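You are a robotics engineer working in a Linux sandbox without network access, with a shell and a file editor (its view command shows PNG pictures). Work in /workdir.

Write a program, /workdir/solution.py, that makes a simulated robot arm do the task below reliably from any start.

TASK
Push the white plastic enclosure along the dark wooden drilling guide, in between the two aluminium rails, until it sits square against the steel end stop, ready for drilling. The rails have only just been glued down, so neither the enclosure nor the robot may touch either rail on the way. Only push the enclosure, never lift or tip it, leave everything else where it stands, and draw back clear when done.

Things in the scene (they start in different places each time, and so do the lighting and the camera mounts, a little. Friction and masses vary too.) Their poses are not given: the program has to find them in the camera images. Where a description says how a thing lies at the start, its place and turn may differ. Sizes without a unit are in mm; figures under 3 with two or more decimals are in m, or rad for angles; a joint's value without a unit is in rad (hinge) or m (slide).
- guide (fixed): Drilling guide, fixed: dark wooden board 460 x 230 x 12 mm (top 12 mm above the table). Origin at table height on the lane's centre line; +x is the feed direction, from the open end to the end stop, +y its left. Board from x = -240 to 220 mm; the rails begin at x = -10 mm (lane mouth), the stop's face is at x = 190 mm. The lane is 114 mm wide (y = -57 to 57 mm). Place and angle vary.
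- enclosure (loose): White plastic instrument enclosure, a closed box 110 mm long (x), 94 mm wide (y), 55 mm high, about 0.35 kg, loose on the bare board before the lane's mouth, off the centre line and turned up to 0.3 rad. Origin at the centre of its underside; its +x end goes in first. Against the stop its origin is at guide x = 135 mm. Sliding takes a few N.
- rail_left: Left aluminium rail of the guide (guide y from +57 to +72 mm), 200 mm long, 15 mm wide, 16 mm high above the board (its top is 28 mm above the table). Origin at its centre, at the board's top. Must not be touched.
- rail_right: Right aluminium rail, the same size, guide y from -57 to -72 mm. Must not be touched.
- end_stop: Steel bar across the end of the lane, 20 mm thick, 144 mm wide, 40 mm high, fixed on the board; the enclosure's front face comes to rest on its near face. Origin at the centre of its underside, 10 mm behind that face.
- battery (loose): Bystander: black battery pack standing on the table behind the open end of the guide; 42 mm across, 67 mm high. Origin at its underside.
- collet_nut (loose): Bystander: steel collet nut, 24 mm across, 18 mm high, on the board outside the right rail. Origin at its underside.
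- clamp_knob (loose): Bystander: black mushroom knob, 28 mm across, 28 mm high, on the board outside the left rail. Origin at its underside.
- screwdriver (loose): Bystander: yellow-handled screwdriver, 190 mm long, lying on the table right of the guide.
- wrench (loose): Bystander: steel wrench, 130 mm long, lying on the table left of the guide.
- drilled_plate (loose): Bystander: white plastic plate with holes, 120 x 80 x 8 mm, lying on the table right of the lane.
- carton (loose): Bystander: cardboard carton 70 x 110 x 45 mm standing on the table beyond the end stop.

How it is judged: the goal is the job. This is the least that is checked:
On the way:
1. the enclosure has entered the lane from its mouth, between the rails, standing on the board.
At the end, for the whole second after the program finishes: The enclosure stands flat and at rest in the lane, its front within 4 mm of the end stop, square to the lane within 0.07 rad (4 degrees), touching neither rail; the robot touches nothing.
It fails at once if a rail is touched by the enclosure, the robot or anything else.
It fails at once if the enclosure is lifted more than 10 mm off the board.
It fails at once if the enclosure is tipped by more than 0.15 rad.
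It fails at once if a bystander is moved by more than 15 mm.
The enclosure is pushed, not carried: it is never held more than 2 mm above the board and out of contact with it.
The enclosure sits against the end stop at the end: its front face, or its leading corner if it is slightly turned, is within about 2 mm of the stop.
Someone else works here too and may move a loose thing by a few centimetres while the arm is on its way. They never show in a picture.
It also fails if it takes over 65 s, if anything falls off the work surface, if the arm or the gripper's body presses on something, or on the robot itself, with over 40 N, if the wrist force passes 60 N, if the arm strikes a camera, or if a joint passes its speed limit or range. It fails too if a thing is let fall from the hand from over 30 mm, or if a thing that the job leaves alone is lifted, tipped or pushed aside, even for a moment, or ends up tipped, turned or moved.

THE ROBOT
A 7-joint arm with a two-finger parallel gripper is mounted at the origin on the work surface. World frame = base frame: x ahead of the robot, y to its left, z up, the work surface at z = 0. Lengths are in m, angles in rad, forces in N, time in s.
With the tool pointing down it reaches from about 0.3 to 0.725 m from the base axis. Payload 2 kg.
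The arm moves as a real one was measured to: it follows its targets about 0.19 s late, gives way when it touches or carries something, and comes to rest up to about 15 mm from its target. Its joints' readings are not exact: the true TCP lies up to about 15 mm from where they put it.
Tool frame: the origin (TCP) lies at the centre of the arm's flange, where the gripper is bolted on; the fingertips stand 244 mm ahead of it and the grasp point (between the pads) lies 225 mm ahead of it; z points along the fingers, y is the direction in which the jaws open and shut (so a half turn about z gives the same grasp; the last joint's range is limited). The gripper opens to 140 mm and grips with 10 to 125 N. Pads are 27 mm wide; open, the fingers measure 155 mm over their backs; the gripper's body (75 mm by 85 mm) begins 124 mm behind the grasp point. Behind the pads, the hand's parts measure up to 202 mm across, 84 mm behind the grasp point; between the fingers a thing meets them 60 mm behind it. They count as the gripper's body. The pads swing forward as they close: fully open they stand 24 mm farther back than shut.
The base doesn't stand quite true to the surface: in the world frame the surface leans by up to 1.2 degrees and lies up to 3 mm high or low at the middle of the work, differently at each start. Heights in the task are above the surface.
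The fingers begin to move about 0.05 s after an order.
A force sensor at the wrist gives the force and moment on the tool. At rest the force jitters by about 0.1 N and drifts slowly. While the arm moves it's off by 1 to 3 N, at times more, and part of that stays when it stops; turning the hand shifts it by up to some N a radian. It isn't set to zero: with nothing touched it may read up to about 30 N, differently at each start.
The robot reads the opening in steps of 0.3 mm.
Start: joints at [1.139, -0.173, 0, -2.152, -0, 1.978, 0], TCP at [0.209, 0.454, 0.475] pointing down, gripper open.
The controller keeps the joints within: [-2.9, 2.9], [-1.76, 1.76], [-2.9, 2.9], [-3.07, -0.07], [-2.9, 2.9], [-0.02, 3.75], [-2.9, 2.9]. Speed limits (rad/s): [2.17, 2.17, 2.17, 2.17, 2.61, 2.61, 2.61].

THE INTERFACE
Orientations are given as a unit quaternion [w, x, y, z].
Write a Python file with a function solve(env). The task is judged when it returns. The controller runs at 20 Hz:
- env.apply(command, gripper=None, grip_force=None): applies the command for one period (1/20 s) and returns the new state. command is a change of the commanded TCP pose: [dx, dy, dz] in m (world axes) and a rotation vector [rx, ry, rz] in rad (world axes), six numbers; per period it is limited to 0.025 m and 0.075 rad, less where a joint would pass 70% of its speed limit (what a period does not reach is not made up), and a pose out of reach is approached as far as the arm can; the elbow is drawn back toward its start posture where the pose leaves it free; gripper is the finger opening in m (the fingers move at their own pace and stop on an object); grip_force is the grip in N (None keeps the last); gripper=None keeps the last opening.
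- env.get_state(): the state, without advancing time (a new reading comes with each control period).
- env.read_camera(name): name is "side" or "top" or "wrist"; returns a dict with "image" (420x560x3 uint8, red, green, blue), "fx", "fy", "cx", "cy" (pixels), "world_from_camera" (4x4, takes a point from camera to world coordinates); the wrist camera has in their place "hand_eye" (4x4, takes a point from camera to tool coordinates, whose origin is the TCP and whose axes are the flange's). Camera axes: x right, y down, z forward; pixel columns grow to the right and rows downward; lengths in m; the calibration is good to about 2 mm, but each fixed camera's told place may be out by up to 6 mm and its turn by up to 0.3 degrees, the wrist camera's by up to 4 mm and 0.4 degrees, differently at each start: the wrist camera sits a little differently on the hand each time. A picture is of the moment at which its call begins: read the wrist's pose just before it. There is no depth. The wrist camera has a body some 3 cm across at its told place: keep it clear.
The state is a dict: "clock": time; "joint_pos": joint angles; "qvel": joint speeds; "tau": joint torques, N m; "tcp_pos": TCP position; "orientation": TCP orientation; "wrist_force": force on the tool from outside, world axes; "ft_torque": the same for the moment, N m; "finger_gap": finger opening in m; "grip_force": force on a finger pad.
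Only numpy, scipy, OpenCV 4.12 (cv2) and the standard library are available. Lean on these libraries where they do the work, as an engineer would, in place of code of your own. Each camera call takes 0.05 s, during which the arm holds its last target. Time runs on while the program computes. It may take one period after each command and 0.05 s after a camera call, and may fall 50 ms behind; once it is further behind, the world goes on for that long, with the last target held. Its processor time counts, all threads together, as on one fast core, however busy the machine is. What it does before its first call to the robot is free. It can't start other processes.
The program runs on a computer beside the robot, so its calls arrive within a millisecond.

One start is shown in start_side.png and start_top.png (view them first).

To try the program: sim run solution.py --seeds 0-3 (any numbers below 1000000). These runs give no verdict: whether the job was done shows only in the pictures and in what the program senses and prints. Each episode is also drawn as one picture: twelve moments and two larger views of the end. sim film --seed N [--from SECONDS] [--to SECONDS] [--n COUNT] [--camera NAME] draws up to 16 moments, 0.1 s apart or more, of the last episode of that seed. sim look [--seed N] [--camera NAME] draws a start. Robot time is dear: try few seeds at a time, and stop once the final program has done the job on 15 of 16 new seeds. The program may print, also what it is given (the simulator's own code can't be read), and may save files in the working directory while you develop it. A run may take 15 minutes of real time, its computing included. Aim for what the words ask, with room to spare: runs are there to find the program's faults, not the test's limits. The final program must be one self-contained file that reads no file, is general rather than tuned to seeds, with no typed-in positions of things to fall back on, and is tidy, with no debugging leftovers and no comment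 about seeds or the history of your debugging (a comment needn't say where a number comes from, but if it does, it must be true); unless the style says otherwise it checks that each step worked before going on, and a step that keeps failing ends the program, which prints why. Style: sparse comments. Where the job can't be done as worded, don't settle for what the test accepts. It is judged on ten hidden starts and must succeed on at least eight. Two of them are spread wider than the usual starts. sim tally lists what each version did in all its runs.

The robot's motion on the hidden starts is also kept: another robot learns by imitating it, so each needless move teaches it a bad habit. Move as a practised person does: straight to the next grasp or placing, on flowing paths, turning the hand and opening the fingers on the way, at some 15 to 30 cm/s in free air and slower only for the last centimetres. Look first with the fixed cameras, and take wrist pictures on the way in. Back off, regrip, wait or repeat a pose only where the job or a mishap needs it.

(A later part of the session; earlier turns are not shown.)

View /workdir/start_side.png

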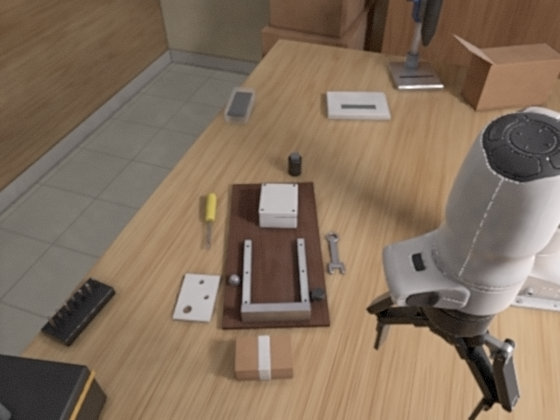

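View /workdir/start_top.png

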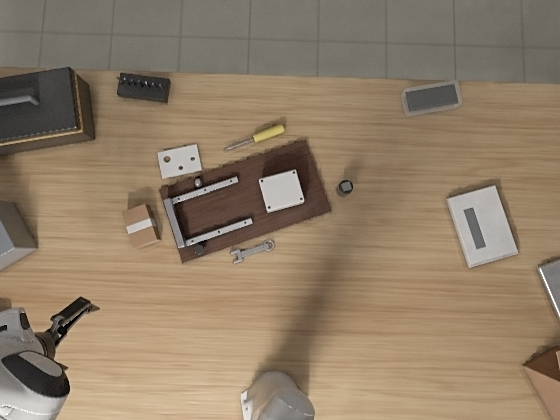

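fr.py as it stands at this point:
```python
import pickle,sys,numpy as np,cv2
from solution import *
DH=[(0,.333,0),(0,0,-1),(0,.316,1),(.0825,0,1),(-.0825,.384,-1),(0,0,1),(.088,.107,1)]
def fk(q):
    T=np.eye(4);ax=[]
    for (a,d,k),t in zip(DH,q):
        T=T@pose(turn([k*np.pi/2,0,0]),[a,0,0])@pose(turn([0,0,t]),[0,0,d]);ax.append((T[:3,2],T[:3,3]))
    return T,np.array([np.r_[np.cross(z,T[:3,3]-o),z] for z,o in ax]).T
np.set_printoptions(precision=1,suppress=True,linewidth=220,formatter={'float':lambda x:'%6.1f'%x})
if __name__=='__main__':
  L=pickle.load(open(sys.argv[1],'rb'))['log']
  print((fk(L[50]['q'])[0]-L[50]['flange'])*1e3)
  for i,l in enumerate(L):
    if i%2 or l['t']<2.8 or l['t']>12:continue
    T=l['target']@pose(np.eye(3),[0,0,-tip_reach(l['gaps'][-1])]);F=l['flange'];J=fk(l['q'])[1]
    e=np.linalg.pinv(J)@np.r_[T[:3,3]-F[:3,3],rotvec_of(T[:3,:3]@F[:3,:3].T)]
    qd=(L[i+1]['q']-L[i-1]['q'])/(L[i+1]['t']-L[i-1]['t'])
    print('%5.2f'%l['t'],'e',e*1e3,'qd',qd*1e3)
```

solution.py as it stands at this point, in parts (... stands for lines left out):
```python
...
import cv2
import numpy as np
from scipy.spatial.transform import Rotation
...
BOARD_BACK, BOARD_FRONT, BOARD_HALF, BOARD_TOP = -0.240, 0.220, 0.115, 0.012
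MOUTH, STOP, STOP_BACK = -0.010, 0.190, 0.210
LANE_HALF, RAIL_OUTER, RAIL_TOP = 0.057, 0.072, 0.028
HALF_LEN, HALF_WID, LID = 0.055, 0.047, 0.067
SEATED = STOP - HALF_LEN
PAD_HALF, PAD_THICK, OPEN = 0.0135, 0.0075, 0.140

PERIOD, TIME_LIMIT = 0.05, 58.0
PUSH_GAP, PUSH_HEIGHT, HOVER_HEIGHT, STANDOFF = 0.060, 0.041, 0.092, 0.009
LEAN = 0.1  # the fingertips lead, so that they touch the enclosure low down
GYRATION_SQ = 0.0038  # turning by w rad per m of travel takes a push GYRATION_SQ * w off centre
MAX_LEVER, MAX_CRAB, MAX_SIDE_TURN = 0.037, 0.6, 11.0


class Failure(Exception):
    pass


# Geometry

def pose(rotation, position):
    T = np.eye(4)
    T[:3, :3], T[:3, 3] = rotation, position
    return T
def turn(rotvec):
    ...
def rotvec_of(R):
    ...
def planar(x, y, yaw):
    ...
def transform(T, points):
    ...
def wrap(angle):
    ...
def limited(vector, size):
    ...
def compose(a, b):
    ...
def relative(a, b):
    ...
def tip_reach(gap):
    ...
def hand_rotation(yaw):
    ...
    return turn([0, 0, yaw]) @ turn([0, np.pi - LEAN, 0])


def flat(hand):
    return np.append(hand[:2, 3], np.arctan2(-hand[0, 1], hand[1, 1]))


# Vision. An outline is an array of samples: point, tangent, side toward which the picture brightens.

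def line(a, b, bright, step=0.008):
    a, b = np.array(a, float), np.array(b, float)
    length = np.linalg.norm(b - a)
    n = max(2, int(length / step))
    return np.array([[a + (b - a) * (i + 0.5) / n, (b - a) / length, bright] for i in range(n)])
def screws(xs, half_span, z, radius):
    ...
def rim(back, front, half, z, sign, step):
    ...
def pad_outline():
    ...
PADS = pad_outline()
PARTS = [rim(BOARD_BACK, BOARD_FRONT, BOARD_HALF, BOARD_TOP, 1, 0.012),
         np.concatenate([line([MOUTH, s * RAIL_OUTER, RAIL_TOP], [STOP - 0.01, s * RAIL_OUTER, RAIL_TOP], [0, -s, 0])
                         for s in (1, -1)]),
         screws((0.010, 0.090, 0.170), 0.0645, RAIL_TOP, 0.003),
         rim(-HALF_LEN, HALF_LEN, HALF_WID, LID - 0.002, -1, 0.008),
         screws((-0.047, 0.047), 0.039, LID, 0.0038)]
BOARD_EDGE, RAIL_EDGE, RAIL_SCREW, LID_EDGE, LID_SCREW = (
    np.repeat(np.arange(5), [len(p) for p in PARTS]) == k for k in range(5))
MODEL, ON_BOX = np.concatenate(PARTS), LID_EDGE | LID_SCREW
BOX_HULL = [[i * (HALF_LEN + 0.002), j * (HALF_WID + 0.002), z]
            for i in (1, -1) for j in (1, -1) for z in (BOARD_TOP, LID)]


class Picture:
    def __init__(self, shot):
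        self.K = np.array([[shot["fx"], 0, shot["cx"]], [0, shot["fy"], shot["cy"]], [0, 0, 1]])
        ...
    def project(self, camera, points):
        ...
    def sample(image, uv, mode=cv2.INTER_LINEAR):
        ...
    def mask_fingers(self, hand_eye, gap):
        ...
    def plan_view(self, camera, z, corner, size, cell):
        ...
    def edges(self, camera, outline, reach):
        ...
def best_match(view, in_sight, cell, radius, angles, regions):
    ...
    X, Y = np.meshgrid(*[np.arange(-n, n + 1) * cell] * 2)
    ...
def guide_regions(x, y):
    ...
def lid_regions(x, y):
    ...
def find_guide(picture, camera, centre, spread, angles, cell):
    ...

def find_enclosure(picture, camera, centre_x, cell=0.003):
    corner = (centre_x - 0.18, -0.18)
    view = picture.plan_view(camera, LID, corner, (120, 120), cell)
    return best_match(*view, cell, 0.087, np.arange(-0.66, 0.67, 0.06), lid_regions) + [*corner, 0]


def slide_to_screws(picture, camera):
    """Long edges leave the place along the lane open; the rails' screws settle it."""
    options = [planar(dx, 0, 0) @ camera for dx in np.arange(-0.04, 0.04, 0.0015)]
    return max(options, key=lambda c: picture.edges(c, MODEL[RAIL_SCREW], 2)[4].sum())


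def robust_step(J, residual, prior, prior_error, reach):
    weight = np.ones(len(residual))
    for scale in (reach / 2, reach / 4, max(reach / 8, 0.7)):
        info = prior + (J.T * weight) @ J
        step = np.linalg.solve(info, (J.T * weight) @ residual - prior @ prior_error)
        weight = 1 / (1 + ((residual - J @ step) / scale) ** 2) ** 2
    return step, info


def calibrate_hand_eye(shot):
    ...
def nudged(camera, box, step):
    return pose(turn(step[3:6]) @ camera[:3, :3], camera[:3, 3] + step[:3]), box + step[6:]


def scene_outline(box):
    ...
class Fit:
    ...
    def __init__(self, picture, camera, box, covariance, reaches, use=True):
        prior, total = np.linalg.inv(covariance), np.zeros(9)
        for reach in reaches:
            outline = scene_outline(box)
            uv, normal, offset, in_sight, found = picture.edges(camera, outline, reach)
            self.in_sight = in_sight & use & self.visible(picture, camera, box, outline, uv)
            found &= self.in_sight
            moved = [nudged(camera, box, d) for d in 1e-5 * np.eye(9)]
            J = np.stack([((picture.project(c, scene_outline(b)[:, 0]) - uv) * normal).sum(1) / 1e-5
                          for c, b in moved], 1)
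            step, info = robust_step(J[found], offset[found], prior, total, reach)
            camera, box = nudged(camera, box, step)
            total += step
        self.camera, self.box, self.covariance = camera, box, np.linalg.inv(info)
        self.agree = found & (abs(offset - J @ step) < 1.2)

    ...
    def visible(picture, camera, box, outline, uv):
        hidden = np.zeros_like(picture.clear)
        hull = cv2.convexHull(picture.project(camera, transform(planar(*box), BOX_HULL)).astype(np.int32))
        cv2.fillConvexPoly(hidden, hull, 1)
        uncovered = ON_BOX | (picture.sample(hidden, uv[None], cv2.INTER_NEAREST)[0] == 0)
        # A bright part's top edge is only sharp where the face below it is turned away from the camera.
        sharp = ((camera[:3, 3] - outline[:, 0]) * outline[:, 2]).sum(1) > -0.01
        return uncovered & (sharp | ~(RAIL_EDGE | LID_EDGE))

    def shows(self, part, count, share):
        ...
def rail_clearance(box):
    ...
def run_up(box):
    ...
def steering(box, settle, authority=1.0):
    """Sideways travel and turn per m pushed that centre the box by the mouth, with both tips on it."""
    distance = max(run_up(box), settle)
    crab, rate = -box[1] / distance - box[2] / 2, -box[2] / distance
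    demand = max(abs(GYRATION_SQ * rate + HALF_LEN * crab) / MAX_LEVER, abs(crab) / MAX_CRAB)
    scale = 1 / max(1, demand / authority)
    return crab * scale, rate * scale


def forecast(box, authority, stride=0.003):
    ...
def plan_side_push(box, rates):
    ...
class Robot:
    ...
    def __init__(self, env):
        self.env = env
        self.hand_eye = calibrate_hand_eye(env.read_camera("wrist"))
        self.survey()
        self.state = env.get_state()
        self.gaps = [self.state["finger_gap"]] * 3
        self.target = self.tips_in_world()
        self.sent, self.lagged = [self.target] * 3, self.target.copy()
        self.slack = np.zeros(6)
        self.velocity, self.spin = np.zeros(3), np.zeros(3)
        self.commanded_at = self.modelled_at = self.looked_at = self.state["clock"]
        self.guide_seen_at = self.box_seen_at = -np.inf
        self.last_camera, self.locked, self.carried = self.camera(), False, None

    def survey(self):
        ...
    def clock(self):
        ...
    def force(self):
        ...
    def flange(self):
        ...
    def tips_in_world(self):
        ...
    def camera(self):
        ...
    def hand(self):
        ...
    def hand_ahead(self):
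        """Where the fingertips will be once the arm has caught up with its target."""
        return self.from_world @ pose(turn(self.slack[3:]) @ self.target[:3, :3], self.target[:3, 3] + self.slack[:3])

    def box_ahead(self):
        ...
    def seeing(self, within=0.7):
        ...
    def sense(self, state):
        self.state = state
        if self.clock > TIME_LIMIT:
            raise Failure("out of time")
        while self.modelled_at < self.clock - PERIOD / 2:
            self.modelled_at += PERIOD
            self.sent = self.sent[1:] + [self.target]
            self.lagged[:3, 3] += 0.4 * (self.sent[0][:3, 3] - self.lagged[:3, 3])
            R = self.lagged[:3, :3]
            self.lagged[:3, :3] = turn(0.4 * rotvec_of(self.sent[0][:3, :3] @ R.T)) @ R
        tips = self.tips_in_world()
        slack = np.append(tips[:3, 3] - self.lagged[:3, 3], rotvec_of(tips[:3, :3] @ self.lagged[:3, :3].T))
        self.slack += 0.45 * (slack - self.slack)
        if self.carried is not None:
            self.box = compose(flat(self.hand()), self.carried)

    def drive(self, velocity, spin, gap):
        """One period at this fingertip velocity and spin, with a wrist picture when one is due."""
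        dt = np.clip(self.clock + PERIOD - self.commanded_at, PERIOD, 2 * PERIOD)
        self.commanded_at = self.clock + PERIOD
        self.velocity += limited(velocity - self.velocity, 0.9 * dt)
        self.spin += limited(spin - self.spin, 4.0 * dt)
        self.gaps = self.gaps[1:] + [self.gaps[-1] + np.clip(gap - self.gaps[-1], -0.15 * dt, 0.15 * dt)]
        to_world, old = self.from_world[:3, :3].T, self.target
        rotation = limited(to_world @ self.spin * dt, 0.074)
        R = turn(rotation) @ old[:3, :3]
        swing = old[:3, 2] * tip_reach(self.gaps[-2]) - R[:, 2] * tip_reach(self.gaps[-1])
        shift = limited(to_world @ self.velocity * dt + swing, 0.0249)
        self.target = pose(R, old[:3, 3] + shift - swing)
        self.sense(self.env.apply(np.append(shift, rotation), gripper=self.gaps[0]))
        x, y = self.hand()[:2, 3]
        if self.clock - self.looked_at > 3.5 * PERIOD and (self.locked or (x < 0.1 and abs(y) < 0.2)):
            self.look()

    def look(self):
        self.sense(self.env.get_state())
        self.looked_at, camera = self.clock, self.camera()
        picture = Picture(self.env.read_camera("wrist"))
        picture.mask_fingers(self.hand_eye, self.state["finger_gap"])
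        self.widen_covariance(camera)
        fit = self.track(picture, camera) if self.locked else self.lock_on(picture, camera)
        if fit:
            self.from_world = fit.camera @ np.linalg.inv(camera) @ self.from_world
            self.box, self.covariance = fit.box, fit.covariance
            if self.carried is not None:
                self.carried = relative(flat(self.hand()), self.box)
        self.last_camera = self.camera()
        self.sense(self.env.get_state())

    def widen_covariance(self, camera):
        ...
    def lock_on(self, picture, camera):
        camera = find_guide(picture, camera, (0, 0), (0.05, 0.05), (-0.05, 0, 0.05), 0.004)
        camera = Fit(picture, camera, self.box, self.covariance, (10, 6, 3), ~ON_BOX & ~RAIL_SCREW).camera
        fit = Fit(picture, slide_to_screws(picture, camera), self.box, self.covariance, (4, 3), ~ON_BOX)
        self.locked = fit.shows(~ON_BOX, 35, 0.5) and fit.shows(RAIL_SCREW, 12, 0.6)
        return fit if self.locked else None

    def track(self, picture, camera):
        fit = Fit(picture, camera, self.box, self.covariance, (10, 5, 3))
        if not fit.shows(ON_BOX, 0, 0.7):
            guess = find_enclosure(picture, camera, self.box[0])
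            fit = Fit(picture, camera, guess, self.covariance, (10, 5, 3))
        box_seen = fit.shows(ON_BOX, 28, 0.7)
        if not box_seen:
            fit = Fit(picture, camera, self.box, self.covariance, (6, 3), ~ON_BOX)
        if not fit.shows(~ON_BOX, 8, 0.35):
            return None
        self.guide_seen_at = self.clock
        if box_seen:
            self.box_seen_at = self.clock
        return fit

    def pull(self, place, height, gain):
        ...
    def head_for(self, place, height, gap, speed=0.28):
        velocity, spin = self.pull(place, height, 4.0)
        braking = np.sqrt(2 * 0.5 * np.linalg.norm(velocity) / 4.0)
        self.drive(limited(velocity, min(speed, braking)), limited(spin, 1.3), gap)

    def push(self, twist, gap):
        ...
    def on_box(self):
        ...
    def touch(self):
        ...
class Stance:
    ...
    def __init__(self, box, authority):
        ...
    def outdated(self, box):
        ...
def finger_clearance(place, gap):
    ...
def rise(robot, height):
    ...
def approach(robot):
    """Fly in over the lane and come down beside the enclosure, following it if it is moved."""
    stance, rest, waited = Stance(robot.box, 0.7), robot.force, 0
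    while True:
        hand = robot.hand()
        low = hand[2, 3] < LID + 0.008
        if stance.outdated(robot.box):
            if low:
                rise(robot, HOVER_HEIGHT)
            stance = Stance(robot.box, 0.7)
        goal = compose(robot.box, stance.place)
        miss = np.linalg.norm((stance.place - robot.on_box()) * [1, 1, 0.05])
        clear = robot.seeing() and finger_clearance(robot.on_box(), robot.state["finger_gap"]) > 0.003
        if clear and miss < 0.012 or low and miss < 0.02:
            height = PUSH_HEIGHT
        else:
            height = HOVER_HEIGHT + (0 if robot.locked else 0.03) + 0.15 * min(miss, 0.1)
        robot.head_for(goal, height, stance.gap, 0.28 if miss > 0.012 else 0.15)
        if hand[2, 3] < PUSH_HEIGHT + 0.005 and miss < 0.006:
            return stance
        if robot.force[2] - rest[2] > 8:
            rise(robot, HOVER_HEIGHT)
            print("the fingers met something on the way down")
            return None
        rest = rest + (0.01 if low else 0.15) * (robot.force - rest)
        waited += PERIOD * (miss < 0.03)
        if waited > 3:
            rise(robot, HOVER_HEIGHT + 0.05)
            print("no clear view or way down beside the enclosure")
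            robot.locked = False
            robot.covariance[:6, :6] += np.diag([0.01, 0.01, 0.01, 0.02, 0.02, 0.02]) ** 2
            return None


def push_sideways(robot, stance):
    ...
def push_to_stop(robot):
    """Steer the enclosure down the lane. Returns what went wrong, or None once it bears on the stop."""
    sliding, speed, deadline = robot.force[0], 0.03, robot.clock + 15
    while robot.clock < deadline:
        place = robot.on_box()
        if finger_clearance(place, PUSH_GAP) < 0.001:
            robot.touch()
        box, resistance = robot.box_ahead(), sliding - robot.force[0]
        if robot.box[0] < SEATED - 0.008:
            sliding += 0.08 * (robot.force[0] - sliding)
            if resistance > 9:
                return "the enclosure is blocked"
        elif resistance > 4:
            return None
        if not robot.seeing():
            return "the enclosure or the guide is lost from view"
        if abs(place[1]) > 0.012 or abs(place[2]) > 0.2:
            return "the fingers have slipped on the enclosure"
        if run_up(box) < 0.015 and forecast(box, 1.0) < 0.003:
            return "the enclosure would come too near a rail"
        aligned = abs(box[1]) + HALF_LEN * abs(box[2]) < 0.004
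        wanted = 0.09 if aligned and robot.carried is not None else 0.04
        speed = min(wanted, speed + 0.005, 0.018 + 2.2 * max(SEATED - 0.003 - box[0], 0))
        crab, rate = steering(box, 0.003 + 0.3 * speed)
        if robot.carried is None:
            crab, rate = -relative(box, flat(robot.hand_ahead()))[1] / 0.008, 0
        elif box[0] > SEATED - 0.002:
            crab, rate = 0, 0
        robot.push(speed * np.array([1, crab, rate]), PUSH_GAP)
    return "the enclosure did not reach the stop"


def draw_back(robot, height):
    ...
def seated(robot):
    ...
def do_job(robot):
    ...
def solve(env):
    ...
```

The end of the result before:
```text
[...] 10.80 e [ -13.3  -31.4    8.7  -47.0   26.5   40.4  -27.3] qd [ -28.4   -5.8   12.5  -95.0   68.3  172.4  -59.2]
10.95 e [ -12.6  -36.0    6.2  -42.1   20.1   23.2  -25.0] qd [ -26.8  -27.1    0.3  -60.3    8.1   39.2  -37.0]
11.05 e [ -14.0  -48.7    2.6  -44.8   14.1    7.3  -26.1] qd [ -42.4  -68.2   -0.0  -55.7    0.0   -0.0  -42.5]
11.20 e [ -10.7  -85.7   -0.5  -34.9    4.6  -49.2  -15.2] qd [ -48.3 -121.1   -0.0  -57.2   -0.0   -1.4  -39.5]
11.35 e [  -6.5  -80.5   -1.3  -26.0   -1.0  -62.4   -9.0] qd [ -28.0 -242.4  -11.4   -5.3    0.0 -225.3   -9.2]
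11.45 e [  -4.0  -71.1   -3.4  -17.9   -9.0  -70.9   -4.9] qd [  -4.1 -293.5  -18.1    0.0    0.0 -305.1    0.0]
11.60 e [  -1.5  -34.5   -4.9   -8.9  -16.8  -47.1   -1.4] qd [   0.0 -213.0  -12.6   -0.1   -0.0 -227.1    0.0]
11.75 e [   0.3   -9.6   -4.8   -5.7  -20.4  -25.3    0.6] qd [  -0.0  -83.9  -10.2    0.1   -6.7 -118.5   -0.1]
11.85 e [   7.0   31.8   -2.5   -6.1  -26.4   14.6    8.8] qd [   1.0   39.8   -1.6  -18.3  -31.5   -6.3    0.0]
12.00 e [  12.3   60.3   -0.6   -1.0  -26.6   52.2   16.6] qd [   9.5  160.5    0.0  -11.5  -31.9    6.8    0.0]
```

```bash
cd /workdir; cat > arm.py <<'E'
import pickle,numpy as np
from fr import *
from scipy.optimize import least_squares
Q0=np.array([1.139,-0.173,0,-2.152,0,1.978,0])
KQ=np.array([40,30,50,25,35,25,10.]);DQ=np.array([4,6,5,5,3,2,1.])
def ik(qt,T,kn):
    F,J=fk(qt);Ji=np.linalg.pinv(J)
    qt=qt+kn*(np.eye(7)-Ji@J)@(Q0-qt)
    for _ in range(2):
        F,J=fk(qt);qt=qt+np.linalg.pinv(J)@np.r_[T[:3,3]-F[:3,3],rotvec_of(T[:3,:3]@F[:3,:3].T)]
    return qt
def prep(L,kn):
    qt=Q0.copy();out=[]
    for l in L:
        qt=ik(qt,l['target']@pose(np.eye(3),[0,0,-tip_reach(l['gaps'][-1])]),kn);out.append(qt)
    return np.array(out)
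if __name__=='__main__':
  L=[l for l in pickle.load(open('r/1913692.pkl','rb'))['log']]
  q=np.array([l['q'] for l in L]);t=np.array([l['t'] for l in L])
  for kn in(0,.005,.01,.015,.02,.03,.05,.1):
    qt=prep(L,kn);print(kn,1e3*np.sqrt(((qt-q)[t>3.5]**2).mean(0)))
  for l in L[:12]+L[100:116]:print(round(l['t'],3),l['qd']*1e3)
E
python3 arm.py
```

```text
0 [ 349.0   46.9  339.9   40.5  146.9   42.7   86.4]
0.005 [ 455.8   55.7  451.2   41.9  203.8   46.0  123.6]
0.01 [ 519.9   64.5  518.1   43.1  238.7   50.1  146.2]
0.015 [ 559.4   71.2  559.2   44.0  260.1   53.5  159.9]
0.02 [ 584.9   76.0  585.5   44.7  273.5   56.1  168.5]
0.03 [ 614.3   81.8  615.6   45.6  288.0   59.4  177.7]
0.05 [ 639.7   86.8  641.1   46.4  298.7   62.3  184.6]
0.1 [ 658.5   90.3  659.6   46.9  304.9   64.2  188.6]
0.15 [  -0.1    2.3   -0.6    0.3    1.7   -1.1    0.0]
0.2 [   0.3    1.1   -4.0   -0.3    0.9   -0.5   -1.5]
0.25 [  -6.0    0.3  -14.6    1.3    0.1    0.5    3.3]
0.3 [ -33.3   -6.9  -30.5    3.1    1.4    5.6  108.6]
0.35 [ -67.4  -29.3  -45.3   -4.8   -2.2    1.7  235.8]
0.4 [-112.2  -75.1  -67.5  -42.5   -2.1  -16.0  358.8]
0.45 [-167.1 -140.5  -95.6 -113.3   -0.7  -45.0  479.0]
0.5 [-221.5 -214.6 -124.3 -201.4    0.1  -53.4  582.1]
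0.55 [-277.2 -281.5 -145.0 -279.7   -1.8  -54.8  652.8]
0.6 [-326.3 -334.5 -161.7 -343.4   -2.8  -48.3  685.3]
0.65 [-361.9 -370.3 -168.8 -385.7   -1.8  -37.7  707.0]
0.7 [-386.6 -397.7 -168.1 -413.5  -20.0  -23.9  727.2]
6.25 [  -1.3   54.1   62.9   80.2    1.1  -41.6    0.0]
6.35 [  -2.5   57.4   74.7   86.0    1.7  -47.4    0.9]
6.4 [   1.8   58.7   70.6   82.8    0.1  -37.2   -0.2]
6.45 [   0.3   51.3   64.2   73.7    2.1  -37.1   -1.2]
6.55 [  -0.5   54.8   70.2   81.6   -1.4  -41.1   -0.0]
6.6 [  -0.9   54.0   71.0   74.7    2.1  -34.4   -0.2]
6.65 [   0.8   48.5   65.1   70.8    0.8  -31.5    1.0]
6.75 [   2.9   51.8   72.5   78.8   -2.5  -37.2   -0.7]
6.8 [  -0.9   50.8   69.4   71.7    1.8  -30.8    1.0]
6.85 [  -1.2   48.0   62.4   67.7    1.3  -31.0   -0.2]
6.95 [  -0.4   50.1   70.9   75.4    0.5  -34.1   -0.1]
7.0 [   1.4   48.9   68.5   71.7   -0.2  -27.9   -0.7]
7.05 [  -0.7   45.4   59.9   65.2    2.1  -31.9    0.4]
7.15 [   1.0   51.0   72.0   74.6   -8.3  -31.5    1.1]
7.2 [  -0.0   48.3   69.1   69.4  -13.8  -28.7   -1.0]
7.25 [  -0.2   44.2   59.5   64.6  -22.8  -28.7    0.1]
```

```bash
cd /workdir; cat > fit.py <<'E'
from arm import *
L=pickle.load(open('r/1913692.pkl','rb'))['log']
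L=[l for l in L if l['t']<9.55]
t=np.array([l['t'] for l in L]);q=np.array([l['q'] for l in L])
Js=[];QT=[];N=[]
for l in L:
    QT.append(ik(l['q'],l['target']@pose(np.eye(3),[0,0,-tip_reach(l['gaps'][-1])]),0));J=fk(l['q'])[1];Js.append(J)
    n=np.linalg.svd(J)[2][-1];N.append(n*np.sign(n[2]))
QT=np.array(QT);N=np.array(N)
qd=np.gradient(q,t,axis=0);QT=QT+N*(0.2*(N*qd).sum(1))[:,None]
def vel(K,D,f,e,v):
    tau=K@e;v=v.copy()
    for _ in range(4):
        for j in range(7):
            r=tau[j]-D[j]@v+D[j,j]*v[j];v[j]=np.sign(r)*max(abs(r)-f[j],0)/D[j,j]
    return v
def mats(p,J):
    K=J.T@np.diag([p[0]]*3+[p[1]]*3)@J+np.diag(KQ);D=J.T@np.diag([p[2]]*3+[p[3]]*3)@J+np.diag(DQ*p[4]);return K,D
def sim(p):
    i0=45;x=q[i0].copy();v=qd[i0].copy();out=[];h=.025
    for i in range(i0+1,len(t)):
        K,D=mats(p,Js[i]);n=round((t[i]-t[i-1])/h)
        for k in range(n):
            tt=t[i-1]+(k+.5)*h-p[5]
            j=np.searchsorted(t,tt);a=np.clip((tt-(t[j]-.05))/.05,0,1)
            v=vel(K,D,p[6:13],QT[j-1]*(1-a)+QT[j]*a-x,v);x=x+h*v
        out.append(x-q[i])
    return np.array(out)
if __name__=='__main__':
  p0=np.r_[400,15,37,2,1,.02,np.ones(7)*.8]
  r=least_squares(lambda p:sim(p).ravel(),p0,x_scale=p0,diff_step=.02,max_nfev=20,bounds=(0,np.inf))
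  print(list(r.x.round(3)),sim(r.x).std(0)*1e3);np.save('p.npy',r.x)
E
time python3 fit.py
```

```text
[np.float64(542.979), np.float64(1.222), np.float64(45.522), np.float64(0.0), np.float64(0.656), np.float64(0.128), np.float64(0.22), np.float64(0.766), np.float64(0.0), np.float64(1.045), np.float64(0.685), np.float64(0.491), np.float64(0.276)] [   2.5    5.3    3.3    2.9    2.6    2.2    2.8]

real	0m6.236s
user	0m9.873s
sys	0m0.080s
```

```bash
cd /workdir; python3 - <<'E'
s=open('solution.py').read()
def rep(a,b):
    global s
    assert s.count(a)==1,(s.count(a),a)
    s=s.replace(a,b)
rep('''MAX_LEVER, MAX_CRAB, MAX_SIDE_TURN = 0.037, 0.6, 11.0
''','''MAX_LEVER, MAX_CRAB, MAX_SIDE_TURN = 0.037, 0.6, 11.0

LINKS = [(0, 0.333, 0), (0, 0, -1), (0, 0.316, 1), (0.0825, 0, 1), (-0.0825, 0.384, -1), (0, 0, 1), (0.088, 0.107, 1)]
JOINT_STIFFNESS = np.diag([40.0, 30, 50, 25, 35, 25, 10])
FLANGE_STIFFNESS = np.diag([540.0, 540, 540, 1, 1, 1])
JOINT_FRICTION = 0.85 * np.array([0.4, 0.75, 0.2, 1.0, 0.65, 0.5, 0.25])
''')
rep('''# Vision. An''','''def difference(a, b):
    return np.append(a[:3, 3] - b[:3, 3], rotvec_of(a[:3, :3] @ b[:3, :3].T))


def shifted(T, change):
    return pose(turn(change[3:]) @ T[:3, :3], T[:3, 3] + change[:3])


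def jacobian(joints):
    T, frames = np.eye(4), []
    for (a, d, twist), angle in zip(LINKS, joints):
        T = T @ pose(turn([twist * np.pi / 2, 0, 0]), [a, 0, 0]) @ pose(turn([0, 0, angle]), [0, 0, d])
        frames.append(T)
    axes, origins = np.array(frames)[:, :3, 2], np.array(frames)[:, :3, 3]
    return np.hstack([np.cross(axes, T[:3, 3] - origins), axes]).T


# Vision. An''')
rep("return pose(turn(step[3:6]) @ camera[:3, :3], camera[:3, 3] + step[:3]), box + step[6:]","return shifted(camera, step[:6]), box + step[6:]")
rep("self.from_world @ pose(turn(self.slack[3:]) @ self.target[:3, :3], self.target[:3, 3] + self.slack[:3])","self.from_world @ shifted(self.target, self.slack)")
rep('''            self.lagged[:3, 3] += 0.4 * (self.sent[0][:3, 3] - self.lagged[:3, 3])
            R = self.lagged[:3, :3]
            self.lagged[:3, :3] = turn(0.4 * rotvec_of(self.sent[0][:3, :3] @ R.T)) @ R
        tips = self.tips_in_world()
        slack = np.append(tips[:3, 3] - self.lagged[:3, 3], rotvec_of(tips[:3, :3] @ self.lagged[:3, :3].T))
        self.slack += 0.45 * (slack - self.slack)
''','''            self.lagged = shifted(self.lagged, LA * difference(self.sent[0], self.lagged))
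        self.slack += SA * (difference(self.tips_in_world(), self.lagged) - self.slack)
''')
rep("class Failure","LA,SA,PW=0.4,0.45,0.003\n\n\nclass Failure")
rep("self.sent, self.lagged = [self.target] * 3, self.target.copy()\n        self.slack = np.zeros(6)",
"self.sent, self.lagged = [self.target] * 3, self.target\n        self.planned = self.commanded = self.flange()\n        self.slack, self.rubbing = np.zeros(6), np.zeros(7)")
a=s.index("        to_world, old =");b=s.index("        x, y = self.hand()[:2, 3]")
s=s[:a]+'''        to_world = self.from_world[:3, :3].T
        self.target = shifted(self.target, np.append(limited(to_world @ self.velocity * dt, 0.022),
                                                     limited(to_world @ self.spin * dt, 0.074)))
        flange = self.target @ pose(np.eye(3), [0, 0, -tip_reach(self.gaps[-1])])
        wanted = difference(shifted(flange, self.friction_lead(flange, dt)), self.commanded)
        command = np.append(limited(wanted[:3], 0.0249), limited(wanted[3:], 0.0749))
        self.commanded = shifted(self.commanded, command)
        self.sense(self.env.apply(command, gripper=self.gaps[0]))
'''+s[b:]
rep('''    def drive(self''','''    def friction_lead(self, flange, dt):
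        """The offset of the target that overcomes each joint's dry friction the way it is to turn."""
        J = jacobian(self.state["joint_pos"])
        inverse = np.linalg.pinv(J, rcond=0.02)
        travel = inverse @ difference(flange, self.planned) + (np.eye(7) - inverse @ J) @ self.state["qvel"] * dt
        self.planned, self.rubbing = flange, np.clip(self.rubbing + travel / PW, -1, 1)
        return J @ np.linalg.solve(J.T @ FLANGE_STIFFNESS @ J + JOINT_STIFFNESS, JOINT_FRICTION * self.rubbing)

    def drive(self''')
# vision
rep('''        x, y = self.hand()[:2, 3]
        if self.clock - self.looked_at > 3.5 * PERIOD and (self.locked or (x < 0.1 and abs(y) < 0.2)):
''','''        if self.clock - self.looked_at > 3.5 * PERIOD and (self.locked or self.facing_mouth()):
''')
rep('''    def look(self):''','''    def facing_mouth(self):
        """Whether both rails' open ends should be in the wrist picture, ahead of the fingers."""
        ends = [[x, y, RAIL_TOP] for x in (MOUTH, MOUTH + 0.04) for y in (RAIL_OUTER, -RAIL_OUTER)]
        x, y, z = transform(np.linalg.inv(self.camera()), ends).T
        return (abs(x / z) < 0.65).all() and (y / z < 0.05).all() and (y / z > -0.6).all()

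    def look(self):''')
rep('''        camera = find_guide(picture, camera, (0, 0), (0.05, 0.05), (-0.05, 0, 0.05), 0.004)
''','''        along = camera[0, 3]
        camera = find_guide(picture, camera, (0, 0), (0.04, 0.05), (-0.05, 0, 0.05), 0.004)
''')
rep("slide_to_screws(picture, camera), self","slide_to_screws(picture, camera, along), self")
rep("def slide_to_screws(picture, camera):","def slide_to_screws(picture, camera, expected_x):")
rep("planar(dx, 0, 0) @ camera for dx in np.arange(-0.04, 0.04, 0.0015)","planar(expected_x - camera[0, 3] + dx, 0, 0) @ camera for dx in np.arange(-0.048, 0.048, 0.0015)")
rep("fit.shows(RAIL_SCREW, 12, 0.6)","fit.shows(RAIL_SCREW, 0, 0.6) and fit.shows(MOUTH_SCREW, 11, 0)")
rep("BOX_HULL =","MOUTH_SCREW = RAIL_SCREW & (MODEL[:, 0, 0] < 0.05)\nBOX_HULL =")
rep('''def robust_step(J, residual, prior, prior_error, reach):
    weight = np.ones(len(residual))''','''def robust_step(J, residual, prior, prior_error, reach, shadowed=False):
    """One reweighted least-squares step. A shadow can move a shadowed edge outward, never inward."""
    weight = trust = np.where(shadowed, 0.3, np.ones(len(residual)))''')
rep("        weight = 1 / (1 + ((residual - J @ step) / scale) ** 2) ** 2","        error = (residual - J @ step) / scale\n        weight = trust / (1 + np.where(shadowed & (error < 0), error / 3, error) ** 2) ** 2")
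rep("prior, total, reach)\n            camera","prior, total, reach, BOARD_EDGE[found])\n            camera")
rep(".sum(1) > -0.01\n",".sum(1) > 0\n")
rep("box_seen = fit.shows(ON_BOX, 28, 0.7)","box_seen = fit.shows(ON_BOX, 16, 0.7) and fit.shows(LID_SCREW, 9, 0)")
rep("if not fit.shows(~ON_BOX, 8, 0.35):","if not fit.shows(~ON_BOX, 6, 0.25):")
rep('''        goal = compose(robot.box, stance.place)
''','''        goal = compose(robot.box, stance.place)
        if not robot.locked:
            goal[0] = max(goal[0], -0.1)
''')
rep("HOVER_HEIGHT + (0 if robot.locked else 0.03) + 0.15 * min(miss, 0.1)","HOVER_HEIGHT + 0.15 * min(miss, 0.1) if robot.locked else 0.15")
rep("limited(spin, 1.3)","limited(spin, 1.45)")
open('solution.py','w').write(s)
E
cat > fake.py <<'E'
import os;os.environ['OMP_NUM_THREADS']=os.environ['OPENBLAS_NUM_THREADS']='1'
import sys,io,contextlib,math,numpy as np,importlib
import solution as S
from fr import fk
from arm import Q0,KQ,DQ
from fit import vel,mats
from solution import pose,turn,planar,difference,shifted,tip_reach,flat,rail_clearance
from scipy.spatial.transform import Rotation
P0=np.load('p.npy')
class Env:
    def __init__(s,seed,wide=1.,move=0):
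        r=s.r=np.random.default_rng(seed)
        s.p=P0.copy();s.p[6:]=np.array([.35,.77,.2,1.05,.68,.5,.28])*r.uniform(.75,1.3,7);s.p[5]*=r.uniform(.75,1.05)
        s.G=planar(r.uniform(.48,.62),r.uniform(-.1,.1),np.pi/2+r.uniform(-.4,.4));s.Gi=np.linalg.inv(s.G)
        s.box=np.array([r.uniform(-.138,-.115),r.uniform(-.035,.035)*wide,r.uniform(-.3,.3)*wide]);s.box0=s.box.copy()
        s.move=move;s.mu=r.uniform(.8,2.);s.mup=r.uniform(.6,1.1);s.c2=r.uniform(.0030,.0042)
        s.q=Q0.copy();s.qt=Q0.copy();s.v=np.zeros(7);s.T=fk(Q0)[0];s.t=0;s.hist=[Q0.copy()]*8;s.gap=s.gt=.14;s.F=np.zeros(3);s.M=np.zeros(3)
        s.clr=1;s.zmin=1;s.stick={};s.hit=0;s.fn=np.zeros(3);s.prev=None;s.trace=[]
    def get_state(s):
        T=fk(s.q)[0]
        return dict(clock=s.t,joint_pos=s.q.copy(),qvel=s.v+s.r.normal(0,.002,7),tcp_pos=T[:3,3],orientation=Rotation.from_matrix(T[:3,:3]).as_quat(scalar_first=True),wrist_force=s.F+s.r.normal(0,.5,3),finger_gap=s.gap)
    def apply(s,c,gripper=None):
        s.T=shifted(s.T,c);s.gt=gripper
        J=fk(s.qt)[1];s.qt=s.qt+.01*(np.eye(7)-np.linalg.pinv(J)@J)@(Q0-s.qt)
        for _ in range(2):
            F,J=fk(s.qt);s.qt=s.qt+np.linalg.pinv(J,rcond=.01)@difference(s.T,F)
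        s.tick();return s.get_state()
    def read_camera(s,n):s.tick();return None
    def tick(s):
        s.hist=s.hist[1:]+[s.qt.copy()];T,J=fk(s.q);K,D=mats(s.p,J);Ki=np.linalg.inv(K);n=4;h=.05/n
        for k in range(n):
            u=6+(k+.5)/n-s.p[5]/.05;i=int(u);qt=s.hist[i]*(1-u+i)+s.hist[i+1]*(u-i)
            s.v=vel(K,D,s.p[6:],qt-s.q+Ki@J.T@np.r_[s.F,s.M],s.v);s.q=s.q+h*s.v
            s.gap+=np.clip(s.gt-s.gap,-.25*h,.25*h)
            T=fk(s.q)[0];H=s.Gi@T@pose(np.eye(3),[0,0,tip_reach(s.gap)])
            if s.move and np.linalg.norm(H[:2,3]-s.box[:2])<.2:
                a=s.r.uniform(0,7);s.box[:2]+=s.move*np.array([np.cos(a),np.sin(a)]);s.box[1]=np.clip(s.box[1],-.06,.06);s.move=0;s.box0=s.box.copy()
            pts=S.transform(H,[[i*.0135,j*(s.gap/2+t),0] for i in(1,-1) for j in(1,-1) for t in(0,.0075)])
            s.zmin=min(s.zmin,H[2,3]);Fs=np.zeros(2)
            if H[2,3]<.067:
              if s.prev_z>=.067 and S.finger_clearance(S.relative(s.box,flat(H)),s.gap)<0:s.hit+=1
              for m in range(5):
                x,y,a=s.box;c,sn=math.cos(a),math.sin(a);fx=fy=mz=0
                for id,(px,py,_) in enumerate(s.prev+(pts-s.prev)*(m+1)/5):
                    lx,ly=c*(px-x)+sn*(py-y),c*(py-y)-sn*(px-x);dx,dy=.055-abs(lx),.047-abs(ly)
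                    if dx<=0 or dy<=0:s.stick.pop(id,0);continue
                    back=dx<dy;N=800*min(dx,dy);tp=ly if back else lx;an=s.stick.get(id,tp)
                    ft=max(-s.mup*N,min(s.mup*N,800*(tp-an)));s.stick[id]=tp-ft/800
                    gx,gy=(-N*np.sign(lx),ft) if back else (ft,-N*np.sign(ly))
                    fx+=gx;fy+=gy;mz+=lx*gy-ly*gx
                Fs+=np.array([c*fx-sn*fy,sn*fx+c*fy])/5
                for j in(1,-1):
                    pen=x+.055*c-j*.047*sn-.19
                    if pen>0:fx-=2000*pen;mz+=2000*pen*j*.047
                nr=math.sqrt(fx*fx+fy*fy+mz*mz/s.c2)
                if nr>s.mu:
                    g=(1-s.mu/nr)/12*h/5;s.box+=g*np.array([c*fx-sn*fy,sn*fx+c*fy,mz/s.c2])
            s.prev=pts;s.prev_z=H[2,3]
            s.F=-s.G[:3,:2]@Fs;s.M=np.cross(T[:3,2]*.24,s.F)
            s.clr=min(s.clr,rail_clearance(s.box))
        s.t+=.05;s.trace.append(np.r_[s.t,flat(H),H[2,3],s.box,s.gap])
def survey(self):
    self.from_world=planar(*self.env.r.normal(0,[.008,.008,.015]))@self.env.Gi;self.box=self.env.box+self.env.r.normal(0,[.002,.002,.015]);self.covariance=np.eye(9)
def look(self):
    e=self.env;self.sense(e.get_state());self.looked_at=self.clock
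    self.from_world=planar(*e.r.normal(0,[.0002,.0002,.0003]))@e.Gi;self.locked=True;self.guide_seen_at=self.clock
    if self.hand()[0,3]-e.box[0]<.06:
        self.box=e.box+e.r.normal(0,[.0002,.0002,.001]);self.box_seen_at=self.clock
    if self.carried is not None:self.carried=S.relative(flat(self.hand()),self.box)
    e.read_camera('');self.sense(e.get_state())
S.Robot.survey=survey;S.Robot.look=look
S.calibrate_hand_eye=lambda s:np.array([[0,.9792,.2027,-.0656],[-1,0,0,-.0184],[0,-.2027,.9792,.02],[0,0,0,1]])
_ps=S.push_sideways;_ap=S.approach
def ps(r,st):
    o=_ps(r,st);print('side',r.env.box.round(3),end=' ');return o
def ap(r):
    print('ap',end=' ');return _ap(r)
S.push_sideways=ps;S.approach=ap
def run(a):
    seed,wide,move,par=a
    for k,v in par.items():setattr(S,k,v)
    e=Env(seed,wide,move);f=io.StringIO()
    with contextlib.redirect_stdout(f):S.solve(e)
    return dict(seed=seed,clr=e.clr*1e3,t=e.t,z=e.zmin*1e3,hit=e.hit,out=f.getvalue().replace('\n',' | '),b0=e.box0,tr=np.array(e.trace))
def batch(n,wide=1,move=0,v=0,**par):
    from multiprocessing import Pool
    with Pool(4) as p:R=p.map(run,[(i,wide,move,par) for i in range(n)])
    c=np.array([r['clr'] for r in R])
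    print({k:v for k,v in par.items()},wide,move,'clr min/10%%/med %.1f %.1f %.1f'%(c.min(),np.percentile(c,10),np.median(c)),'t %.1f'%np.mean([r['t'] for r in R]),'z %.1f'%min(r['z'] for r in R),'hit',sum(r['hit'] for r in R),'done',sum('done' in r['out'] for r in R),'retry',sum(r['out'].count('ap ')>1 for r in R),'side',sum('side' in r['out'] for r in R),flush=True)
    if v:
        for r in R:
            if v>1 or r['clr']<6 or r['out'].count('ap ')>1 or r['hit']:print(r['seed'],r['b0'].round(3),'%.1f %.1f'%(r['clr'],r['t']),r['hit'],r['out'][:230])
    return R
np.set_printoptions(formatter=None,precision=3)
E
time python3 -c "
from fake import *
F=S.JOINT_FRICTION
batch(24,v=2);batch(24,JOINT_FRICTION=F*0);batch(24,SA=.2);batch(24,PW=.0015);batch(24,PW=.006)"
```

```text
{} 1 0 clr min/10%/med 4.6 6.4 8.3 t 11.7 z 34.6 hit 0 done 24 retry 0 side 7
0 [-0.138  0.025 -0.28 ] 7.3 10.8 0 ap done: -0.7 mm from the stop, 0.002 rad off square, 9.2 mm from the nearer rail | 
1 [-0.126 -0.012  0.173] 8.8 11.6 0 ap done: -0.7 mm from the stop, -0.004 rad off square, 9.4 mm from the nearer rail | 
2 [-0.135 -0.005  0.102] 8.3 11.1 0 ap done: -0.1 mm from the stop, 0.004 rad off square, 9.3 mm from the nearer rail | 
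3 [-0.126 -0.005  0.052] 8.6 11.2 0 ap done: -0.6 mm from the stop, -0.001 rad off square, 9.9 mm from the nearer rail | 
4 [-0.127 -0.005  0.173] 8.1 11.4 0 ap done: -0.4 mm from the stop, -0.002 rad off square, 9.1 mm from the nearer rail | 
5 [-0.133 -0.005  0.285] 8.2 10.9 0 ap done: -0.6 mm from the stop, 0.003 rad off square, 9.5 mm from the nearer rail | 
6 [-0.118 -0.034  0.287] 6.5 11.6 0 ap done: -0.9 mm from the stop, -0.000 rad off square, 9.1 mm from the nearer rail | 
7 [-0.132 -0.017 -0.033] 6.7 11.3 0 ap done: -0.1 mm from the stop, 0.003 rad off square, 9.2 mm from the nearer rail | 
8 [-0.132 -0.022 -0.184] 6.4 13.0 0 ap side [-0.13  -0.002 -0.   ] done: -0.7 mm from the stop, -0.000 rad off square, 9.7 mm from the nearer rail | 
9 [-0.137 -0.035  0.198] 5.8 11.3 0 ap done: -0.4 mm from the stop, -0.001 rad off square, 8.8 mm from the nearer rail | 
10 [-0.13   0.005  0.152] 8.5 10.8 0 ap done: -0.3 mm from the stop, -0.004 rad off square, 8.5 mm from the nearer rail | 
11 [-0.126  0.011 -0.135] 8.5 10.7 0 ap done: -0.4 mm from the stop, 0.001 rad off square, 8.4 mm from the nearer rail | 
12 [-0.126 -0.028 -0.145] 9.3 13.0 0 ap side [-0.123 -0.002 -0.01 ] done: -0.4 mm from the stop, -0.001 rad off square, 9.5 mm from the nearer rail | 
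13 [-0.119 -0.029 -0.037] 8.3 12.7 0 ap side [-0.118 -0.001 -0.013] done: -0.5 mm from the stop, -0.002 rad off square, 9.7 mm from the nearer rail | 
14 [-0.137  0.01   0.142] 7.8 11.3 0 ap done: -0.8 mm from the stop, -0.002 rad off square, 9.6 mm from the nearer rail | 
15 [-0.119  0.004  0.265] 8.7 13.2 0 ap side [-0.116 -0.01   0.144] done: -0.2 mm from the stop, -0.003 rad off square, 9.5 mm from the nearer rail | 
16 [-0.122 -0.024  0.115] 4.6 10.9 0 ap done: -0.6 mm from the stop, -0.000 rad off square, 9.7 mm from the nearer rail | 
17 [-0.124 -0.029  0.299] 7.1 11.4 0 ap done: -0.3 mm from the stop, 0.003 rad off square, 9.2 mm from the nearer rail | 
18 [-0.121  0.029  0.233] 8.2 13.1 0 ap side [-0.116  0.001  0.024] done: -0.6 mm from the stop, 0.001 rad off square, 8.5 mm from the nearer rail | 
19 [-0.128 -0.006  0.068] 8.4 10.9 0 ap done: -0.6 mm from the stop, -0.003 rad off square, 9.6 mm from the nearer rail | 
20 [-0.132 -0.014 -0.256] 8.4 13.9 0 ap side [-0.128  0.008 -0.09 ] done: -0.2 mm from the stop, -0.002 rad off square, 9.2 mm from the nearer rail | 
21 [-0.123  0.034 -0.174] 6.3 10.9 0 ap done: -0.5 mm from the stop, -0.002 rad off square, 9.3 mm from the nearer rail | 
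22 [-0.137 -0.002 -0.102] 8.7 10.7 0 ap done: -0.2 mm from the stop, -0.001 rad off square, 9.5 mm from the nearer rail | 
23 [-0.13  -0.031 -0.027] 8.6 13.0 0 ap side [-0.129 -0.002 -0.005] done: -0.0 mm from the stop, 0.003 rad off square, 8.9 mm from the nearer rail | 
{'JOINT_FRICTION': array([0., 0., 0., 0., 0., 0., 0.])} 1 0 clr min/10%/med 2.6 3.1 5.8 t 12.1 z 32.3 hit 0 done 24 retry 0 side 7
{'SA': 0.2} 1 0 clr min/10%/med 4.2 6.1 8.1 t 11.7 z 34.8 hit 0 done 24 retry 0 side 7
{'PW': 0.0015} 1 0 clr min/10%/med 4.6 6.3 8.3 t 11.7 z 34.7 hit 0 done 24 retry 0 side 7
{'PW': 0.006} 1 0 clr min/10%/med 4.2 6.3 7.8 t 11.6 z 34.2 hit 0 done 24 retry 0 side 7

real	0m52.765s
user	3m11.555s
sys	0m0.300s
```

```bash
cd /workdir; sed -i 's/distance = max(run_up(box), settle)/distance = max(EARLY * run_up(box), settle)/; s/^LA,SA,PW=.*/LA,SA,PW,EARLY,ST,AU=0.4,0.45,0.002,1,0.3,1.0/; s/steering(box, 0.003 + 0.3 \* speed)/steering(box, 0.003 + ST * speed, AU)/' solution.py; python3 -c "
from fake import *
R=batch(24)
np.set_printoptions(precision=1,suppress=True,linewidth=200)
for k in (16,8):
  print(R[k]['tr'][70::3][:45]*1e3)
batch(24,EARLY=.6);batch(24,EARLY=.4);batch(24,EARLY=.6,AU=1.3);batch(24,EARLY=.6,ST=.2);batch(24,EARLY=.6,ST=.45);batch(24,EARLY=.6,LA=.3)"
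```

```text
{} 1 0 clr min/10%/med 4.6 6.4 8.4 t 11.7 z 34.6 hit 0 done 24 retry 0 side 7
[[ 3550.   -199.    -36.1   111.7    68.   -122.    -24.1   115.     60. ]
 [ 3700.   -199.5   -34.9   112.9    53.3  -122.    -24.1   115.     60. ]
 [ 3850.   -200.2   -33.2   114.5    45.1  -122.    -24.1   115.     60. ]
 [ 4000.   -200.6   -32.    115.2    41.2  -122.    -24.1   115.     60. ]
 [ 4150.   -198.5   -31.7   119.2    40.2  -122.    -24.1   115.     60. ]
 [ 4300.   -193.6   -31.8   129.     39.7  -122.    -24.1   115.     60. ]
 [ 4450.   -189.2   -32.    134.1    39.3  -121.7   -24.2   118.     60. ]
 [ 4600.   -186.2   -32.5   129.7    39.   -118.9   -24.1   130.1    60. ]
 [ 4750.   -181.6   -30.3   112.8    39.4  -114.1   -23.1   115.2    60. ]
 [ 4900.   -176.4   -27.     95.7    39.9  -108.8   -21.2    94.4    60. ]
 [ 5050.   -171.    -23.2    79.5    40.4  -103.3   -18.8    74.2    60. ]
 [ 5200.   -165.5   -19.     64.1    40.8   -97.7   -16.     54.6    60. ]
 [ 5350.   -159.3   -14.3    47.6    40.9   -91.5   -12.6    36.1    60. ]
 [ 5500.   -153.3    -9.9    35.     41.    -85.4    -9.2    21.7    60. ]
 [ 5650.   -147.1    -5.8    26.8    41.    -79.3    -5.8    12.3    60. ]
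 [ 5800.   -141.     -2.6    22.2    40.9   -73.2    -2.9     7.5    60. ]
 [ 5950.   -134.1     0.1    19.     40.7   -66.3    -0.3     6.9    60. ]
 [ 6100.   -126.3     1.9    17.5    40.4   -58.5     1.7     8.9    60. ]
 [ 6250.   -117.4     3.1    16.9    40.3   -49.6     3.2    12.     60. ]
 [ 6400.   -107.1     3.9    17.1    40.5   -39.4     4.1    13.2    60. ]
 [ 6550.    -94.2     4.2    15.9    40.4   -26.4     4.5    14.8    60. ]
 [ 6700.    -81.1     4.1    12.     40.3   -13.4     4.3    14.4    60. ]
 [ 6850.    -68.1     3.7     8.8    40.3    -0.4     3.8    12.3    60. ]
 [ 7000.    -55.2     3.1     6.9    40.3    12.6     3.      9.5    60. ]
 [ 7150.    -40.7     2.4     3.3    40.4    27.1     2.1     6.1    60. ]
 [ 7300.    -27.3     1.9     1.1    40.5    40.4     1.4     3.6    60. ]
 [ 7450.    -14.3     1.5    -0.     40.6    53.4     0.8     1.6    60. ]
 [ 7600.     -1.4     1.2    -0.3    40.7    66.4     0.5     0.1    60. ]
 [ 7750.     13.1     0.8    -0.6    40.7    80.9     0.1     0.1    60. ]
 [ 7900.     26.6     0.4    -0.8    40.8    94.3    -0.4     0.2    60. ]
 [ 8050.     39.3     0.     -0.8    40.8   107.     -0.7    -0.1    60. ]
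 [ 8200.     49.9     0.4    -0.1    41.    117.7    -0.6    -2.4    60. ]
 [ 8350.     58.4     1.2     0.7    41.1   126.1     0.2    -3.3    60. ]
 [ 8500.     63.6     1.3     2.1    41.2   131.4     0.5    -1.2    60. ]
 [ 8650.     67.1     1.3     2.9    41.2   134.9     0.6     0.6    60. ]
 [ 8800.     68.1     1.4     1.7    40.5   135.4     0.7     0.5    60. ]
 [ 8950.     68.8     1.5    -0.     39.6   135.7     0.7     0.     60. ]
 [ 9100.     69.4     1.6    -1.7    39.    136.      0.7    -0.4    60. ]
 [ 9250.     70.      1.6    -3.     38.4   136.3     0.7    -0.9    60. ]
 [ 9400.     70.4     1.6    -4.2    37.8   136.4     0.7    -1.1    60. ]
 [ 9550.     69.9     1.6    -5.6    38.    136.6     0.7    -1.3    60. ]
 [ 9700.     67.5     1.1    -8.3    41.1   135.7     0.5    -0.1    60. ]
 [ 9850.     65.2    -1.1    -4.4    44.3   135.5     0.4     0.1    60. ]
 [10000.     60.4    -1.1    -3.     45.    135.5     0.4     0.1    60. ]
 [10150.     55.1     1.3   -10.3    47.1   135.5     0.4     0.1    60. ]]
[[ 3550.   -100.5   -17.4  -181.6    46.2  -132.1   -22.1  -183.7   140. ]
 [ 3700.   -100.6   -17.4  -180.8    42.9  -132.1   -22.1  -183.7   140. ]
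 [ 3850.   -100.7   -17.1  -181.     41.9  -132.1   -22.1  -183.7   140. ]
 [ 4000.   -100.3   -12.5  -180.6    39.9  -132.1   -22.1  -183.7   140. ]
 [ 4150.    -98.8    -6.3  -180.9    39.3  -132.1   -22.1  -183.7   140. ]
 [ 4300.    -98.3    -3.5  -182.2    40.5  -132.1   -21.8  -181.9   140. ]
 [ 4450.    -97.8     2.3  -167.6    41.7  -132.1   -16.9  -151.6   140. ]
 [ 4600.    -98.7     9.7  -109.4    41.9  -131.5   -11.1  -103.1   140. ]
 [ 4750.    -98.7    15.6   -73.     41.7  -131.     -6.5   -61.5   140. ]
 [ 4900.    -98.5    19.8   -52.2    41.6  -130.8    -3.2   -32.1   140. ]
 [ 5050.    -98.8    22.4   -33.7    41.3  -130.6    -1.2   -14.    140. ]
 [ 5200.    -97.7    20.2   -25.9    41.6  -130.6    -1.1   -13.3   140. ]
 [ 5350.    -97.3    14.    -21.1    41.5  -130.6    -1.1   -13.3   140. ]
 [ 5500.   -101.7     8.4   -15.9    41.1  -130.6    -1.1   -13.3   140. ]
 [ 5650.   -123.2     5.4   -10.9    40.9  -130.6    -1.1   -13.3   140. ]
 [ 5800.   -149.8     3.6   -10.4    41.   -130.6    -1.1   -13.3   140. ]
 [ 5950.   -175.      2.2   -12.4    41.1  -130.6    -1.1   -13.3   140. ]
 [ 6100.   -193.2     1.1   -15.1    41.   -130.6    -1.1   -13.3   140. ]
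 [ 6250.   -202.4     0.1   -15.7    40.8  -130.6    -1.1   -13.3   140. ]
 [ 6400.   -206.     -0.1   -16.8    41.1  -130.6    -1.1   -13.3   140. ]
 [ 6550.   -206.7    -0.9   -18.7    36.7  -130.6    -1.1   -13.3   117.5]
 [ 6700.   -207.2    -1.5   -12.9    35.3  -130.6    -1.1   -13.3    90. ]
 [ 6850.   -207.6    -1.    -10.7    38.8  -130.6    -1.1   -13.3    72.5]
 [ 7000.   -207.8    -1.    -13.3    41.3  -130.6    -1.1   -13.3    60. ]
 [ 7150.   -206.3    -1.8   -14.9    42.9  -130.6    -1.1   -13.3    60. ]
 [ 7300.   -201.9    -2.4   -15.1    43.3  -130.6    -1.1   -13.3    60. ]
 [ 7450.   -198.5    -1.8   -14.4    42.8  -130.6    -1.1   -13.5    60. ]
 [ 7600.   -194.3    -2.2   -13.3    42.   -126.4    -1.3   -11.7    60. ]
 [ 7750.   -187.3    -2.5   -11.9    41.6  -119.4    -1.5   -10.4    60. ]
 [ 7900.   -178.4    -2.7    -9.8    41.3  -110.6    -1.6    -9.1    60. ]
 [ 8050.   -166.8    -2.9    -7.3    41.    -99.     -1.7    -7.1    60. ]
 [ 8200.   -153.6    -2.9    -5.3    40.8   -85.8    -1.5    -4.9    60. ]
 [ 8350.   -140.4    -2.7    -4.3    40.8   -72.7    -1.2    -3.8    60. ]
 [ 8500.   -127.3    -2.3    -3.3    40.8   -59.5    -0.8    -3.6    60. ]
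 [ 8650.   -113.     -2.     -2.1    40.8   -45.2    -0.5    -2.8    60. ]
 [ 8800.    -98.8    -1.8    -1.6    40.7   -31.     -0.2    -1.1    60. ]
 [ 8950.    -85.4    -1.6    -1.     40.7   -17.7     0.1     0.1    60. ]
 [ 9100.    -72.4    -1.4     0.2    40.8    -4.6     0.4     0.4    60. ]
 [ 9250.    -58.1    -1.2     0.6    40.7     9.7     0.5     0.6    60. ]
 [ 9400.    -44.     -1.1     0.6    40.9    23.8     0.7     1.4    60. ]
 [ 9550.    -30.8    -0.7     1.1    41.     36.9     1.2     1.6    60. ]
 [ 9700.    -18.1    -0.      2.6    41.1    49.7     1.8     1.3    60. ]
 [ 9850.     -4.1     0.7     3.7    41.6    63.7     2.5     2.1    60. ]
 [10000.      9.6     0.9     5.7    42.2    77.3     3.      5.9    60. ]
 [10150.     22.6     0.7     5.7    42.1    90.3     3.      8.9    60. ]]
{'EARLY': 0.6} 1 0 clr min/10%/med 4.5 6.2 8.3 t 11.6 z 34.6 hit 0 done 24 retry 0 side 7
{'EARLY': 0.4} 1 0 clr min/10%/med 4.5 6.3 8.1 t 11.5 z 34.6 hit 0 done 24 retry 0 side 7
{'EARLY': 0.6, 'AU': 1.3} 1 0 clr min/10%/med 4.3 5.8 8.3 t 11.6 z 34.6 hit 0 done 24 retry 0 side 7
{'EARLY': 0.6, 'ST': 0.2} 1 0 clr min/10%/med 4.0 6.0 8.3 t 11.6 z 34.6 hit 0 done 24 retry 0 side 7
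{'EARLY': 0.6, 'ST': 0.45} 1 0 clr min/10%/med 5.2 6.3 8.2 t 11.6 z 34.6 hit 0 done 24 retry 0 side 7
{'EARLY': 0.6, 'LA': 0.3} 1 0 clr min/10%/med 5.2 6.6 8.3 t 12.3 z 35.0 hit 0 done 24 retry 0 side 7
```

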